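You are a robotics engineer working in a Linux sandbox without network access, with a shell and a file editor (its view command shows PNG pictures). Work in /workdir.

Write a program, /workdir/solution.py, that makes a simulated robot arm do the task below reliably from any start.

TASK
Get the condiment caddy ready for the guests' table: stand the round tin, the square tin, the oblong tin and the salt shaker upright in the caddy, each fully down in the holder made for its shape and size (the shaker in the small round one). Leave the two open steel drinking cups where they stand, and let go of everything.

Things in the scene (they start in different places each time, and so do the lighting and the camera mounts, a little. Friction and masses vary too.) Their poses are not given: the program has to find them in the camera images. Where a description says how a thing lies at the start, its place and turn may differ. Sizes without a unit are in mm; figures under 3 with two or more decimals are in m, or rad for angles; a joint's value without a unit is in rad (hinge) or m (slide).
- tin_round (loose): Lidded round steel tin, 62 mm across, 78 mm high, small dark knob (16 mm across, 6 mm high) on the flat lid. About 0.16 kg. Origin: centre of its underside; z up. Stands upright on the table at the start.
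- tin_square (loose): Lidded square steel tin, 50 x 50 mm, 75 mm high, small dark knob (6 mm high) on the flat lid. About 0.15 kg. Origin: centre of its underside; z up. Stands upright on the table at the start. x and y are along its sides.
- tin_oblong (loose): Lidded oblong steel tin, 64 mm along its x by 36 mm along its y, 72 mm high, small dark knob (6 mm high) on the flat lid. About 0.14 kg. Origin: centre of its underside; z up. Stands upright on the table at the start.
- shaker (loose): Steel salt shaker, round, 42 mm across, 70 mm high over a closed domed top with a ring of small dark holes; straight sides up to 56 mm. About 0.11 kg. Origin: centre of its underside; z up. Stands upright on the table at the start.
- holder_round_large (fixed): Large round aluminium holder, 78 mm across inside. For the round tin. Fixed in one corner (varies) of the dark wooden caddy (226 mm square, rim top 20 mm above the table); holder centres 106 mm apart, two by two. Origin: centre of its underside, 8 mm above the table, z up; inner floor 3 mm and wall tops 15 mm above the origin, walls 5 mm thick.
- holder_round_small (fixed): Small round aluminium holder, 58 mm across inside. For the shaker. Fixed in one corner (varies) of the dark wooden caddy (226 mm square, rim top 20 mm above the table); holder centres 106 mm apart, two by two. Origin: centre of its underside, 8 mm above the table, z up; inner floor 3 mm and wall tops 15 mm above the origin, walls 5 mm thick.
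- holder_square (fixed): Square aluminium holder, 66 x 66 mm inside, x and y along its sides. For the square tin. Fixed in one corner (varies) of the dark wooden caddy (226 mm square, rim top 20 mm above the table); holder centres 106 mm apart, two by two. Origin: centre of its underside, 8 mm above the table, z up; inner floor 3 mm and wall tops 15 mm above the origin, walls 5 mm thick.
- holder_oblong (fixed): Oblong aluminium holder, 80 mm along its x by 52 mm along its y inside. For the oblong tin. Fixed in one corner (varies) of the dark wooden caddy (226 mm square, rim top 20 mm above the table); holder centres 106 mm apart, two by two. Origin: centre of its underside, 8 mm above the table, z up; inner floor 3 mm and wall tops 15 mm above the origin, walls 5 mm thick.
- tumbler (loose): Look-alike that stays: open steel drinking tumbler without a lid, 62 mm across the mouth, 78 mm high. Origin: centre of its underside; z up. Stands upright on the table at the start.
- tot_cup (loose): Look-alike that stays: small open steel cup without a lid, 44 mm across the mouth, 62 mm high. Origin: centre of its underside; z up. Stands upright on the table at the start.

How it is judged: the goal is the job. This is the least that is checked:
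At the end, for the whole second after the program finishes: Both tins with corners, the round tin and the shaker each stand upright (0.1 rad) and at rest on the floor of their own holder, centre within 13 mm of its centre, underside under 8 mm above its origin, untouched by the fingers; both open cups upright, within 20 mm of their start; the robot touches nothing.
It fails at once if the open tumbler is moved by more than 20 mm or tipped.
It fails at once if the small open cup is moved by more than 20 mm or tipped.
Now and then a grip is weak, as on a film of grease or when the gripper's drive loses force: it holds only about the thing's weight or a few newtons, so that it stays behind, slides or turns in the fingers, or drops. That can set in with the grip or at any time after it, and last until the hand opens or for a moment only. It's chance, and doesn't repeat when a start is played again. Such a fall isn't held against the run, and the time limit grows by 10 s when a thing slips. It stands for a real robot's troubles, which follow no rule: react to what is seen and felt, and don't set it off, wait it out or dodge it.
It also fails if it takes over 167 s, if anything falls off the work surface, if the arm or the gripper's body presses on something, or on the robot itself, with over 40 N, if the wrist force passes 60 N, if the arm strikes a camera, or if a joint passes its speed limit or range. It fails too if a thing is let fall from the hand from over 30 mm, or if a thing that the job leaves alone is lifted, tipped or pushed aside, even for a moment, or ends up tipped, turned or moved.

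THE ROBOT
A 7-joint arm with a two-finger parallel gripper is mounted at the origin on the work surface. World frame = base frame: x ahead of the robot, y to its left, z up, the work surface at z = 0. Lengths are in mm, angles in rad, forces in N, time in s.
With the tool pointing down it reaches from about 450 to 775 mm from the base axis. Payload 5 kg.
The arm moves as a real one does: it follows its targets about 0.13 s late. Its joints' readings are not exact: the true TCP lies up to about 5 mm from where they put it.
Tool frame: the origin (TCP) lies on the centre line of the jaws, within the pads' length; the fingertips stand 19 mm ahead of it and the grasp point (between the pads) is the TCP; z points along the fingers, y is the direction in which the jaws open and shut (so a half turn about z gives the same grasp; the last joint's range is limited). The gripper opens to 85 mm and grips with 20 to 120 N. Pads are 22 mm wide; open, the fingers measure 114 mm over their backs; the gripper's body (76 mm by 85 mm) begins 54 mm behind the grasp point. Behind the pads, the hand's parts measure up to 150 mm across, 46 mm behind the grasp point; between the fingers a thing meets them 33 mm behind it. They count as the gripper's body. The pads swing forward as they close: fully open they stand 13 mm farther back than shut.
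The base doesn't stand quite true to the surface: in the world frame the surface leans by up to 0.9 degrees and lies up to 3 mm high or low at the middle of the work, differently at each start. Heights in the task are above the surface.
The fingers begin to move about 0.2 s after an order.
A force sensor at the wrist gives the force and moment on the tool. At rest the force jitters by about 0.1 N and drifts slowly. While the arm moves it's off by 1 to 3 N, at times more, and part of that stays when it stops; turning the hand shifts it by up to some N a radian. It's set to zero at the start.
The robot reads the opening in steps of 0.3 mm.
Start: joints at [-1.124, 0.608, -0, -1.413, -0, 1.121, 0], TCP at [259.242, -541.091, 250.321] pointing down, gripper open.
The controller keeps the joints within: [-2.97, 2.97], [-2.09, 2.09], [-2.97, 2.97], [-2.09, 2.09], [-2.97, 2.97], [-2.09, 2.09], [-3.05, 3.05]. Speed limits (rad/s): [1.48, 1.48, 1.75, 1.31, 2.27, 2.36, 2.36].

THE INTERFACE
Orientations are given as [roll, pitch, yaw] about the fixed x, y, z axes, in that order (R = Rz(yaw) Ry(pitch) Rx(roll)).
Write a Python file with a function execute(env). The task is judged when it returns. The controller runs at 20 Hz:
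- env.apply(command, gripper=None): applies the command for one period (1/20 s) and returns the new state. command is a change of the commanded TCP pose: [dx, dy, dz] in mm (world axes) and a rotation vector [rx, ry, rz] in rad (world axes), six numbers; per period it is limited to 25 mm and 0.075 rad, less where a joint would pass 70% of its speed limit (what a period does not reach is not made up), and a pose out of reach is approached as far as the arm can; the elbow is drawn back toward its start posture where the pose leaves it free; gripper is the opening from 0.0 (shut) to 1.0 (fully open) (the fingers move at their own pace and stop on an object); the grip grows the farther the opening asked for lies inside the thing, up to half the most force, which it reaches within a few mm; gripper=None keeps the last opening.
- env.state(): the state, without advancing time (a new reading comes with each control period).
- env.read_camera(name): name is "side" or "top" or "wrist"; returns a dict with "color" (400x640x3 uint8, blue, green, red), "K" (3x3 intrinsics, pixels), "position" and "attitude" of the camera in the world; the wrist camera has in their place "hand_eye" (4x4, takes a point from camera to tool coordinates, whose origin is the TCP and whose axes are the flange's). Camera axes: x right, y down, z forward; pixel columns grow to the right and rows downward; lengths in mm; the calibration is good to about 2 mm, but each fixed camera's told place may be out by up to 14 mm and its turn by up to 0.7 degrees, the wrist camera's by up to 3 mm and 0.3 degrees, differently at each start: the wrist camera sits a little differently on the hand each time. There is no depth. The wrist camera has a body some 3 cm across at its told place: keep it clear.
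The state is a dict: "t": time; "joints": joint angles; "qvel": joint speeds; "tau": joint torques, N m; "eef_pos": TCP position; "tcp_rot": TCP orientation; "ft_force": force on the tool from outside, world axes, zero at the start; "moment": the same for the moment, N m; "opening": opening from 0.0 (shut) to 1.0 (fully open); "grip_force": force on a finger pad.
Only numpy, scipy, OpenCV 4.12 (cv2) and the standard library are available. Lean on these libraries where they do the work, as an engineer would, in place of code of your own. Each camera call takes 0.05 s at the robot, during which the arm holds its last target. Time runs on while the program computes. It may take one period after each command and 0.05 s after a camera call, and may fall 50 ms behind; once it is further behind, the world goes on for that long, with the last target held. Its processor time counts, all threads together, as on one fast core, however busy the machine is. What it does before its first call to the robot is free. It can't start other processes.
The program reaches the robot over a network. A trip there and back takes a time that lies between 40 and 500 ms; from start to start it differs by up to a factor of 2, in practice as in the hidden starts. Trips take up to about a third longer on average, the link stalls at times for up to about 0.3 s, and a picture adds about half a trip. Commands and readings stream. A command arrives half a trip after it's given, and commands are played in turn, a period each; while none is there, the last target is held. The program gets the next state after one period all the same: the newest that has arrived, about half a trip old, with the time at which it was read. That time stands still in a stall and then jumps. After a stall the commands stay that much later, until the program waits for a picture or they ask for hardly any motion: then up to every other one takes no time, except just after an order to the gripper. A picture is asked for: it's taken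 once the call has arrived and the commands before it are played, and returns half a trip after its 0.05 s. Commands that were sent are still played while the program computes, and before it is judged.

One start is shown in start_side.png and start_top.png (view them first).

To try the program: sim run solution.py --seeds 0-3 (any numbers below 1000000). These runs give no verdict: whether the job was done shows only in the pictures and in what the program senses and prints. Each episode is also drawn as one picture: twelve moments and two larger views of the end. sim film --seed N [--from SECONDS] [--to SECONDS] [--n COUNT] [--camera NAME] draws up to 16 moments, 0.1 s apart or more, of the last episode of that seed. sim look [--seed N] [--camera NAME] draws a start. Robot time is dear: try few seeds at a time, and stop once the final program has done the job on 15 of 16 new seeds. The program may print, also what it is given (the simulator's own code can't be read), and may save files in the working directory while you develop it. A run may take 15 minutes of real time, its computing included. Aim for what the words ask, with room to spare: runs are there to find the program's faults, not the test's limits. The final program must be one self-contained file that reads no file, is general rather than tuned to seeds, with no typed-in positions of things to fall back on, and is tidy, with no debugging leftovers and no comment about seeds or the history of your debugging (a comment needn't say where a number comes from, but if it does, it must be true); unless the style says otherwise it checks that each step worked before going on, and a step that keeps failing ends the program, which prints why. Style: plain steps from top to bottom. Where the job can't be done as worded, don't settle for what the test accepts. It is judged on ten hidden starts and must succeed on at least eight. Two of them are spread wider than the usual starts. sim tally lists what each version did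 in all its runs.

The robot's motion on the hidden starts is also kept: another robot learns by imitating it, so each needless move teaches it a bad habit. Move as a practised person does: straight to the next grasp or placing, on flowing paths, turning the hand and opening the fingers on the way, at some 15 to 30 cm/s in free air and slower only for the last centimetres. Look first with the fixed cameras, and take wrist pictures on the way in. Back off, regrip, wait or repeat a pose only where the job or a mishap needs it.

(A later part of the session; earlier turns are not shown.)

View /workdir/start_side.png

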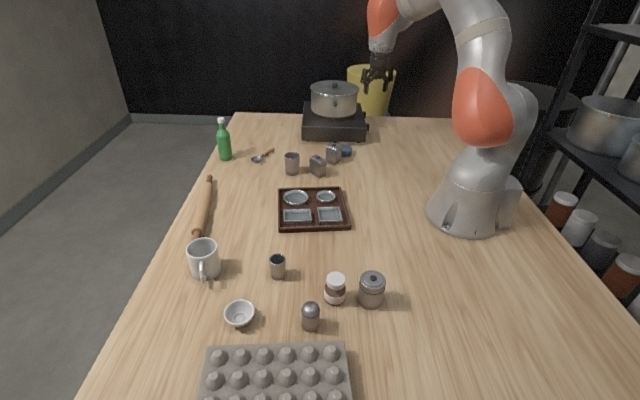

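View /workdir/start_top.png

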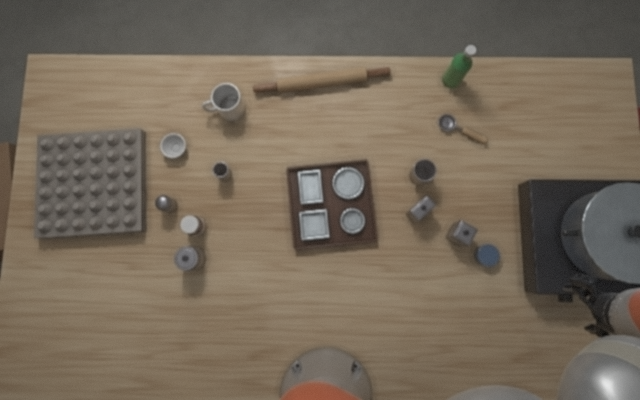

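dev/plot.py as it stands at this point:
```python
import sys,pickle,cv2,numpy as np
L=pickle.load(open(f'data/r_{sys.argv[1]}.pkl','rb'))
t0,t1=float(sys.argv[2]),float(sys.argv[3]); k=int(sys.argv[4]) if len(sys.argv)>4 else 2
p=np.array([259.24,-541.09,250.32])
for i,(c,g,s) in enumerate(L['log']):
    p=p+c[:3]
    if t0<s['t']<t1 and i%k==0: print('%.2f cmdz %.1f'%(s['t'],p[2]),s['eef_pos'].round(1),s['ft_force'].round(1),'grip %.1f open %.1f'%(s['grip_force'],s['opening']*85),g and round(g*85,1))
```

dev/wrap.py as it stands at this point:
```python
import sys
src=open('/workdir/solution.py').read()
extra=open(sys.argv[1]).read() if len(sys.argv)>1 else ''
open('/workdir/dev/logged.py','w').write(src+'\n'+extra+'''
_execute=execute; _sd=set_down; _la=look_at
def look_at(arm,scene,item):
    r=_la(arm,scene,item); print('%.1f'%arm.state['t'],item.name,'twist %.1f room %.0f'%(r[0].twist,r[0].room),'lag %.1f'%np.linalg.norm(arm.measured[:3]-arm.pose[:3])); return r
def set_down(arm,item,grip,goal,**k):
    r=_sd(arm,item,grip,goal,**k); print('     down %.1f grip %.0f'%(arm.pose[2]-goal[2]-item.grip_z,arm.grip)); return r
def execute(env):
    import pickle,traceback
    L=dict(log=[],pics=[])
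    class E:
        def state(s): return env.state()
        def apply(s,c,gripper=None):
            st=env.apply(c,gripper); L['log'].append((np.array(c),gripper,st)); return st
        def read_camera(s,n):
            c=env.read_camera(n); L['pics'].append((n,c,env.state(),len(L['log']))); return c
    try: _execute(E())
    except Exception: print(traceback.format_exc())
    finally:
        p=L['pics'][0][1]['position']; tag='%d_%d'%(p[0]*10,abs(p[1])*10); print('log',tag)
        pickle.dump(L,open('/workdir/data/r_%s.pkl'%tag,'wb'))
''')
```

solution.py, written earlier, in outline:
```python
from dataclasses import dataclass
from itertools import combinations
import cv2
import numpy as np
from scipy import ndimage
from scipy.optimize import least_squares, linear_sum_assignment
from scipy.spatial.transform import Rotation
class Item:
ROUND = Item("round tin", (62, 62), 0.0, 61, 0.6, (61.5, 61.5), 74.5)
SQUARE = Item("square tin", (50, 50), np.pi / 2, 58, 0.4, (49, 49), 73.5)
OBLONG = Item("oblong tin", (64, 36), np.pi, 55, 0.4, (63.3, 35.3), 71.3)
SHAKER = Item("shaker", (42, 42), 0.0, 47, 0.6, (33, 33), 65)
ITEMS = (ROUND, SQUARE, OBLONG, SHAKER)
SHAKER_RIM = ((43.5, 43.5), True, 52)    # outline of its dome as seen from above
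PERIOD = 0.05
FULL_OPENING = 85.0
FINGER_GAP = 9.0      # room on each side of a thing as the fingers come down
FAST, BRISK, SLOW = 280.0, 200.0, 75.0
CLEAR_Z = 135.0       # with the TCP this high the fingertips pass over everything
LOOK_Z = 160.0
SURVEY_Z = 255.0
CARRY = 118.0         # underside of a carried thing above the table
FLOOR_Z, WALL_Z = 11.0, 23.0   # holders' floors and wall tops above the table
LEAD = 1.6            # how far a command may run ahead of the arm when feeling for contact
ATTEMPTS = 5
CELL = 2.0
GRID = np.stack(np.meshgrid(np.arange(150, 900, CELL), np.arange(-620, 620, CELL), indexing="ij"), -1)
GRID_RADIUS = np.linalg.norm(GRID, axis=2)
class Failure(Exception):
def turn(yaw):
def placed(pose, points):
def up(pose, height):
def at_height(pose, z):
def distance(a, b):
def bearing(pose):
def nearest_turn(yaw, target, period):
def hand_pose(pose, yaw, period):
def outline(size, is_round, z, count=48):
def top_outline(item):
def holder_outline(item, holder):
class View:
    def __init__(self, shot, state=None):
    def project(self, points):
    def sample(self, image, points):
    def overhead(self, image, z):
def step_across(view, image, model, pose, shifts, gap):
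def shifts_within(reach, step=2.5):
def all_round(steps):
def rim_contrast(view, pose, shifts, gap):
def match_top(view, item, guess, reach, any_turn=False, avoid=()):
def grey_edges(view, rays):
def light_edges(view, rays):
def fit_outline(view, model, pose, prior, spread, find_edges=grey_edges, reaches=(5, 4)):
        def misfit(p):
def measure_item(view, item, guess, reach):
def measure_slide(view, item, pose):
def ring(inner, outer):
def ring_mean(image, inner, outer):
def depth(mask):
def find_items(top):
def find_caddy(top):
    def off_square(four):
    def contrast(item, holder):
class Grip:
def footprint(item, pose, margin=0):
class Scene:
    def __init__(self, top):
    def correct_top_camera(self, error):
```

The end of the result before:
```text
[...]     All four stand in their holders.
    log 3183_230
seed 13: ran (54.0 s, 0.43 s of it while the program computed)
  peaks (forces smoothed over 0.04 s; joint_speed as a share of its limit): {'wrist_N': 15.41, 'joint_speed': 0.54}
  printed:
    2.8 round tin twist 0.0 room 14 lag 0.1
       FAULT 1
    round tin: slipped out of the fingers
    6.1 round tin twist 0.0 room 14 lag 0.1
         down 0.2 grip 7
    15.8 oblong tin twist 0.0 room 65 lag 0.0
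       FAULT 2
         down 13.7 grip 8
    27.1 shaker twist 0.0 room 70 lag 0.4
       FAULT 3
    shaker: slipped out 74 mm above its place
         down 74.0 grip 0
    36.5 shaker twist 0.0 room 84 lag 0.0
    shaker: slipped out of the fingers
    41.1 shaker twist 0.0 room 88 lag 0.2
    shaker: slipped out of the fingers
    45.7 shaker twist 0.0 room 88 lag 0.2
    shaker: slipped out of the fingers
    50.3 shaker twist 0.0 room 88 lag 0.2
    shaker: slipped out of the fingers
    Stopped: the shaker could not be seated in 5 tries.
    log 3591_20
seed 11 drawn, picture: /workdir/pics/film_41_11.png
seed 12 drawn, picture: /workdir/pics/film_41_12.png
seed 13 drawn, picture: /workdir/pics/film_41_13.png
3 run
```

```bash
cd /workdir; python3 -c "
import pickle,cv2,numpy as np
I=[]
for t,a,b in (('3102_45',7,13),('3591_20',7,13)):
  L=pickle.load(open(f'data/r_{t}.pkl','rb')); I+=[p[1]['color'] for p in L['pics'] if p[0]=='wrist'][a:b]
cv2.imwrite('m1.png',np.vstack([np.hstack(I[i:i+3]) for i in range(0,12,3)]))"; python3 dev/plot.py 3591_20 37.3 39.6
```

View /workdir/m1.png

```text
37.37 cmdz 73.2 [577.   72.6 100.5] [ 0.6 -0.3 -0.5] grip 0.0 open 60.0 None
37.48 cmdz 72.7 [577.3  72.5  84.9] [ 0.4 -0.8 -1.4] grip 0.0 open 60.0 None
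37.59 cmdz 72.7 [577.4  72.5  76.9] [ 0.4 -0.1 -0.2] grip 0.0 open 60.0 41.4
37.68 cmdz 72.7 [577.4  72.5  74. ] [ 0.4 -0.3 -0.5] grip 0.0 open 60.0 41.4
37.77 cmdz 72.7 [577.5  72.5  73. ] [ 0.3 -0.1 -0.6] grip 0.0 open 60.0 41.4
37.87 cmdz 72.7 [577.5  72.5  72.7] [-0.  -0.3 -0.1] grip 0.0 open 60.0 41.4
37.98 cmdz 72.7 [577.5  72.5  72.7] [0.9 1.4 1.9] grip 1.4 open 51.7 41.4
38.09 cmdz 72.7 [577.7  72.6  72.8] [1.  0.5 3.9] grip 9.8 open 41.7 41.4
38.19 cmdz 73.7 [577.7  72.6  72.8] [1.  0.7 3.3] grip 9.8 open 41.7 None
38.24 cmdz 79.9 [577.7  72.6  72.8] [1.1 0.7 3.3] grip 9.8 open 41.7 None
38.39 cmdz 93.7 [577.7  72.6  73. ] [0.2 0.5 1.9] grip 8.3 open 41.7 None
38.47 cmdz 112.7 [577.5  72.5  74.1] [ 0.1  0.  -1.3] grip 1.9 open 41.4 None
38.58 cmdz 132.5 [577.4  72.5  80.6] [ 0.5 -0.1 -2.1] grip 0.0 open 41.4 None
38.68 cmdz 147.4 [577.4  72.5  94.8] [-0.  -0.8 -0.1] grip 0.0 open 41.4 None
38.77 cmdz 150.4 [577.5  72.5 109.6] [ 0.7 -0.7  0.8] grip 0.0 open 41.4 60.0
38.88 cmdz 154.5 [577.7  73.1 131.6] [ 1.1 -0.8  1.7] grip 0.0 open 41.4 60.0
38.98 cmdz 167.8 [577.8  74.1 144.7] [ 0.8 -0.3  1.8] grip 0.0 open 41.4 60.0
39.09 cmdz 190.3 [577.3  74.5 150.2] [ 1.  -0.1 -0.3] grip 0.0 open 41.4 60.0
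39.16 cmdz 216.2 [576.1  74.6 153.9] [ 0.4 -0.2 -1.5] grip 0.0 open 46.1 60.0
39.27 cmdz 238.2 [571.8  74.9 166.8] [ 0.9 -0.7 -1.5] grip 0.0 open 59.7 60.0
39.37 cmdz 251.0 [565.3  75.3 187.1] [ 0.7  1.1 -2.1] grip 0.0 open 60.0 60.0
39.37 cmdz 254.8 [565.3  75.3 187.1] [ 0.7  1.1 -2.1] grip 0.0 open 60.0 60.0
39.59 cmdz 255.0 [549.2  76.2 236.8] [-0.3 -0.1  2.5] grip 0.0 open 60.0 None
```

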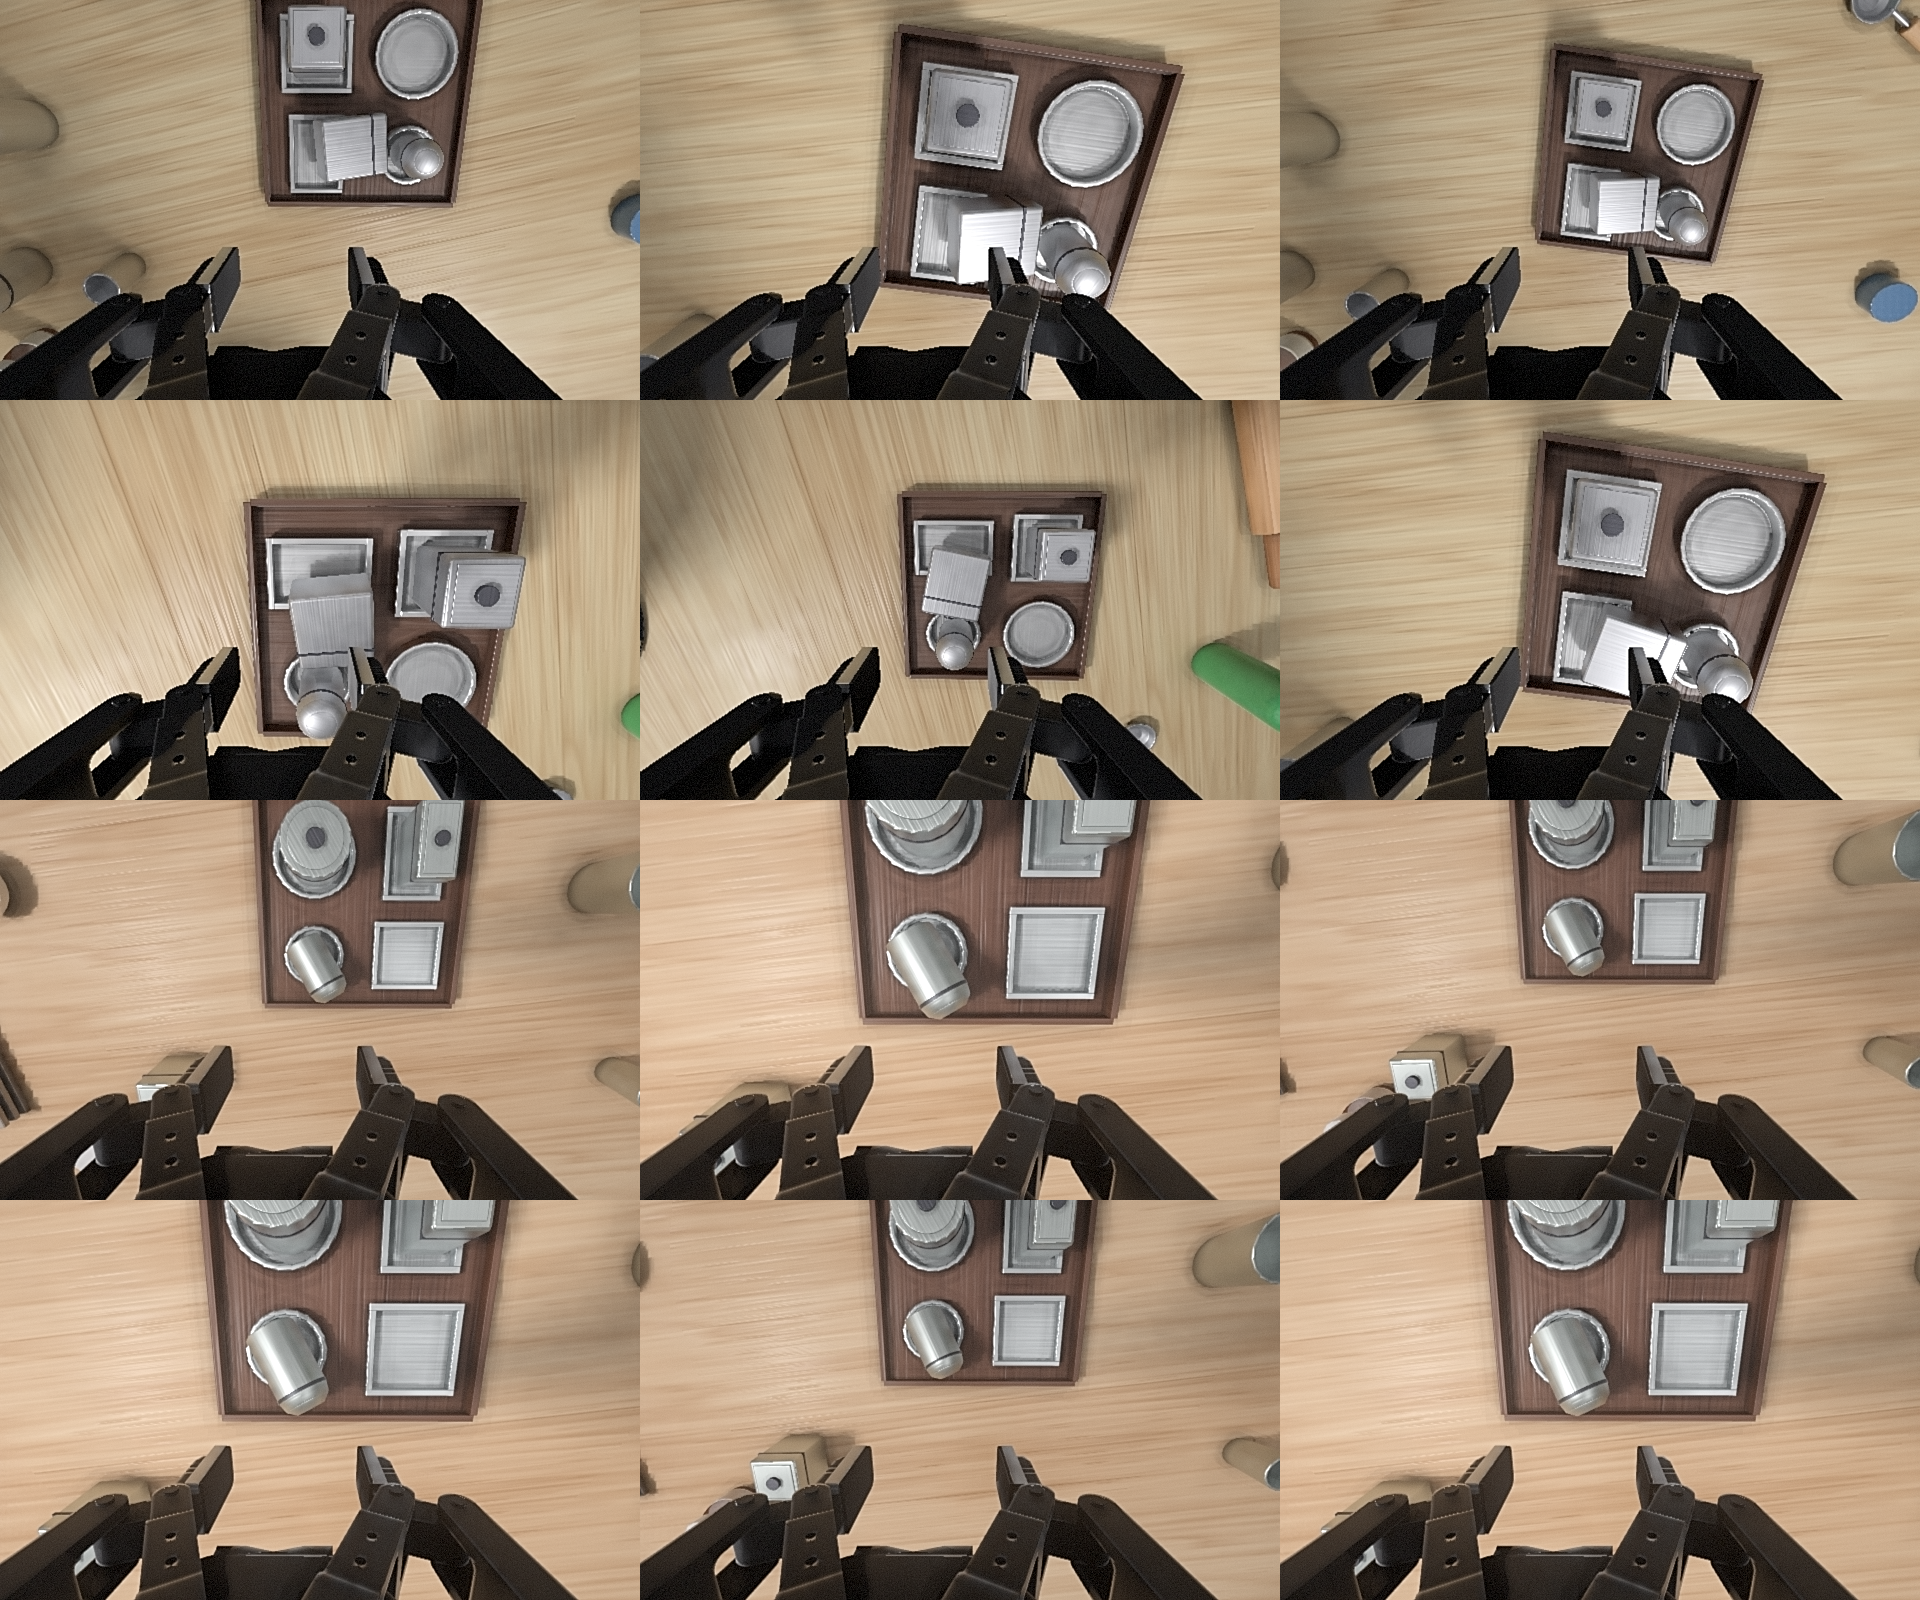

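```bash
cd /workdir; cat > dev/t11.py <<'E'
import sys,pickle,glob,time; sys.path.insert(0,'.')
from solution import *
np.set_printoptions(precision=0,suppress=True,linewidth=200)
for t in '3102_45 3591_20 3183_230 3642_143 3420_171'.split():
    L=pickle.load(open(f'data/r_{t}.pkl','rb')); sc=Scene(View(L['pics'][0][1])); W=[p for p in L['pics'] if p[0]=='wrist']
    for w in W:
        if w[2]['grip_force']>1: sc.measure_caddy(View(w[1],w[2]))
        if w[2]['eef_pos'][2]>240:
            g=np.r_[placed(np.r_[w[2]['eef_pos'],w[2]['tcp_rot'][2]],np.array([35,0,0]))[:2],sc.caddy[2]+8,0]; v=View(w[1],w[2])
            print(t,'%.0f'%w[2]['t'],['%s %.2f %s'%(i.name[:3],r[1],(r[0]-g)[:2]) for i in ITEMS for r in [match_top(v,i,g,110,True)]])
E
python3 dev/t11.py; python3 dev/wrap.py; sim run dev/logged.py --seeds 14-19
```

```text
3102_45 34 ['rou 0.50 [ 88. -35.]', 'squ 0.49 [ 92. -38.]', 'obl 0.65 [ 98. -35.]', 'sha 0.55 [-30.   8.]']
3102_45 40 ['rou 0.58 [ 38. -25.]', 'squ 0.54 [ 42. -20.]', 'obl 0.69 [ 32. -20.]', 'sha 0.54 [22.  2.]']
3102_45 47 ['rou 0.45 [-32.  12.]', 'squ 0.48 [5. 5.]', 'obl 0.49 [30. -8.]', 'sha 0.55 [-12.  18.]']
3102_45 54 ['rou 0.58 [ 35. -23.]', 'squ 0.54 [ 40. -18.]', 'obl 0.69 [ 38. -20.]', 'sha 0.57 [20.  5.]']
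3591_20 35 ['rou 0.53 [ 92. -22.]', 'squ 0.47 [ 92. -28.]', 'obl 0.53 [ 95. -20.]', 'sha 0.60 [-35. -18.]']
3591_20 40 ['rou 0.41 [-25. -10.]', 'squ 0.44 [-22.  -2.]', 'obl 0.48 [-22.  -2.]', 'sha 0.55 [-5.  0.]']
3591_20 45 ['rou 0.42 [-28.  -5.]', 'squ 0.48 [90. -5.]', 'obl 0.48 [90. -5.]', 'sha 0.58 [-8.  5.]']
3591_20 49 ['rou 0.42 [-25.  -2.]', 'squ 0.44 [-22.   0.]', 'obl 0.49 [-22.  -5.]', 'sha 0.57 [-5.  2.]']
3183_230 23 ['rou 0.64 [-5. -2.]', 'squ 0.61 [-108.   22.]', 'obl 0.61 [-105.   15.]', 'sha 0.50 [-18.  15.]']
3183_230 51 ['rou 0.69 [-22. -10.]', 'squ 0.65 [  5. 100.]', 'obl 0.59 [10.  0.]', 'sha 0.46 [-18.  65.]']
3183_230 75 ['rou 0.41 [-30.  28.]', 'squ 0.41 [-30.  28.]', 'obl 0.44 [-30.  28.]', 'sha 0.82 [-20.  40.]']
3183_230 86 ['rou 0.68 [-55. -42.]', 'squ 0.67 [-35.  68.]', 'obl 0.65 [72. 48.]', 'sha 0.52 [90. 48.]']
3642_143 6 ['rou 0.98 [2. 0.]', 'squ 0.65 [ 2. -5.]', 'obl 0.63 [0. 0.]', 'sha 0.31 [  0. -15.]']
3642_143 25 ['rou 0.59 [0. 0.]', 'squ 0.69 [-2.  5.]', 'obl 0.70 [-2. -2.]', 'sha 0.51 [-15.  18.]']
3642_143 52 ['rou 0.66 [ 98. -28.]', 'squ 0.57 [  2. 100.]', 'obl 0.63 [ 10. 100.]', 'sha 0.54 [ 15. -20.]']
3642_143 59 ['rou 0.65 [88. -8.]', 'squ 0.55 [-20.   5.]', 'obl 0.59 [-25.   0.]', 'sha 0.53 [-45.   0.]']
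3642_143 86 ['rou 0.48 [-15.  52.]', 'squ 0.51 [-22.  55.]', 'obl 0.55 [-15.  52.]', 'sha 0.95 [-28.  42.]']
3642_143 97 ['rou 0.70 [ 45. -55.]', 'squ 0.65 [-48.  72.]', 'obl 0.67 [-68. -38.]', 'sha 0.53 [-88. -40.]']
3420_171 7 ['rou 0.57 [90.  5.]', 'squ 0.50 [90.  2.]', 'obl 0.92 [90.  5.]', 'sha 0.92 [ 0. -2.]']
3420_171 25 ['rou 0.63 [-2.  2.]', 'squ 0.54 [-5.  2.]', 'obl 0.55 [ 0. -5.]', 'sha 0.61 [-15. 108.]']
3420_171 52 ['rou 0.63 [-12.  -8.]', 'squ 0.61 [-8. -5.]', 'obl 0.76 [-12.   0.]', 'sha 0.53 [-32.   2.]']
3420_171 77 ['rou 0.54 [-25.  38.]', 'squ 0.92 [-22.  40.]', 'obl 0.55 [-38. -88.]', 'sha 0.42 [-10.  32.]']
3420_171 88 ['rou 0.70 [-50. -58.]', 'squ 0.65 [45. 70.]', 'obl 0.68 [ 60. -40.]', 'sha 0.52 [ 80. -40.]']
seed 14: ran (45.74 s, 0.38 s of it while the program computed)
  peaks (forces smoothed over 0.04 s; joint_speed as a share of its limit): {'wrist_N': 18.92, 'joint_speed': 0.55}
  printed:
    3.2 shaker twist 0.0 room 38 lag 0.0
         down -1.7 grip 10
    13.4 oblong tin twist 0.0 room 108 lag 0.2
         down -1.9 grip 10
    24.8 square tin twist 0.0 room 28 lag 0.1
         down 1.3 grip 10
    35.4 round tin twist 0.0 room 23 lag 0.1
         down 2.7 grip 8
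    All four stand in their holders.
    log 3363_202
seed 15: ran (42.13 s, 0.38 s of it while the program computed)
  peaks (forces smoothed over 0.04 s; joint_speed as a share of its limit): {'wrist_N': 28.04, 'joint_speed': 0.49}
  printed:
    2.7 round tin twist 0.0 room 16 lag 0.1
         down 1.5 grip 8
    12.4 oblong tin twist 1.6 room 22 lag 0.1
         down -1.5 grip 4
    21.9 shaker twist 0.0 room 64 lag 0.1
         down -1.4 grip 9
    32.2 square tin twist 0.0 room 54 lag 0.1
         down 0.5 grip 15
    All four stand in their holders.
    log 3231_37
seed 16: ran (40.92 s, 0.4 s of it while the program computed)
  peaks (forces smoothed over 0.04 s; joint_speed as a share of its limit): {'wrist_N': 19.11, 'joint_speed': 0.55}
  printed:
    2.9 shaker twist 0.0 room 46 lag 0.1
         down 1.8 grip 7
    11.5 oblong tin twist 0.0 room 67 lag 0.1
         down -1.2 grip 10
    20.8 square tin twist 0.0 room 99 lag 0.0
         down -2.3 grip 8
    30.5 round tin twist 0.0 room 48 lag 0.1
         down -0.6 grip 8
    All four stand in their holders.
    log 3223_84
seed 17: ran (43.28 s, 0.38 s of it while the program computed)
  peaks (forces smoothed over 0.04 s; joint_speed as a share of its limit): {'wrist_N': 21.83, 'joint_speed': 0.57}
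  printed:
    3.0 oblong tin twist 0.0 room 66 lag 0.2
         down 3.8 grip 9
    11.6 round tin twist 0.0 room 40 lag 0.2
         down -0.8 grip 9
    21.1 square tin twist 0.0 room 50 lag 0.0
         down -1.2 grip 9
    31.5 shaker twist 0.0 room 60 lag 0.1
         down -2.8 grip 9
    All four stand in their holders.
    log 3440_78
seed 18: ran (41.16 s, 0.38 s of it while the program computed)
  peaks (forces smoothed over 0.04 s; joint_speed as a share of its limit): {'wrist_N': 22.63, 'joint_speed': 0.43}
  printed:
    2.6 shaker twist 0.0 room 19 lag 0.0
         down 1.3 grip 10
    12.3 oblong tin twist 0.0 room 29 lag 0.0
         down -3.2 grip 12
    21.9 square tin twist 0.0 room 45 lag 0.1
         down 0.4 grip 10
    31.0 round tin twist 0.0 room 27 lag 0.1
         down 0.7 grip 8
    All four stand in their holders.
    log 3226_140
seed 19: ran (41.88 s, 0.36 s of it while the program computed)
  peaks (forces smoothed over 0.04 s; joint_speed as a share of its limit): {'wrist_N': 26.43, 'joint_speed': 0.57}
  printed:
    2.8 round tin twist 0.0 room 24 lag 0.0
         down -0.1 grip 12
    11.9 shaker twist 0.0 room 49 lag 0.2
         down 0.4 grip 11
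    20.9 oblong tin twist 1.6 room 40 lag 0.0
         down 0.5 grip 11
    31.4 square tin twist 0.0 room 54 lag 0.1
         down -0.2 grip 12
    All four stand in their holders.
    log 3420_50
seed 14 drawn, picture: /workdir/pics/film_47_14.png
seed 15 drawn, picture: /workdir/pics/film_47_15.png
seed 16 drawn, picture: /workdir/pics/film_47_16.png
seed 17 drawn, picture: /workdir/pics/film_47_17.png
seed 18 drawn, picture: /workdir/pics/film_47_18.png
seed 19 drawn, picture: /workdir/pics/film_47_19.png
6 run
```

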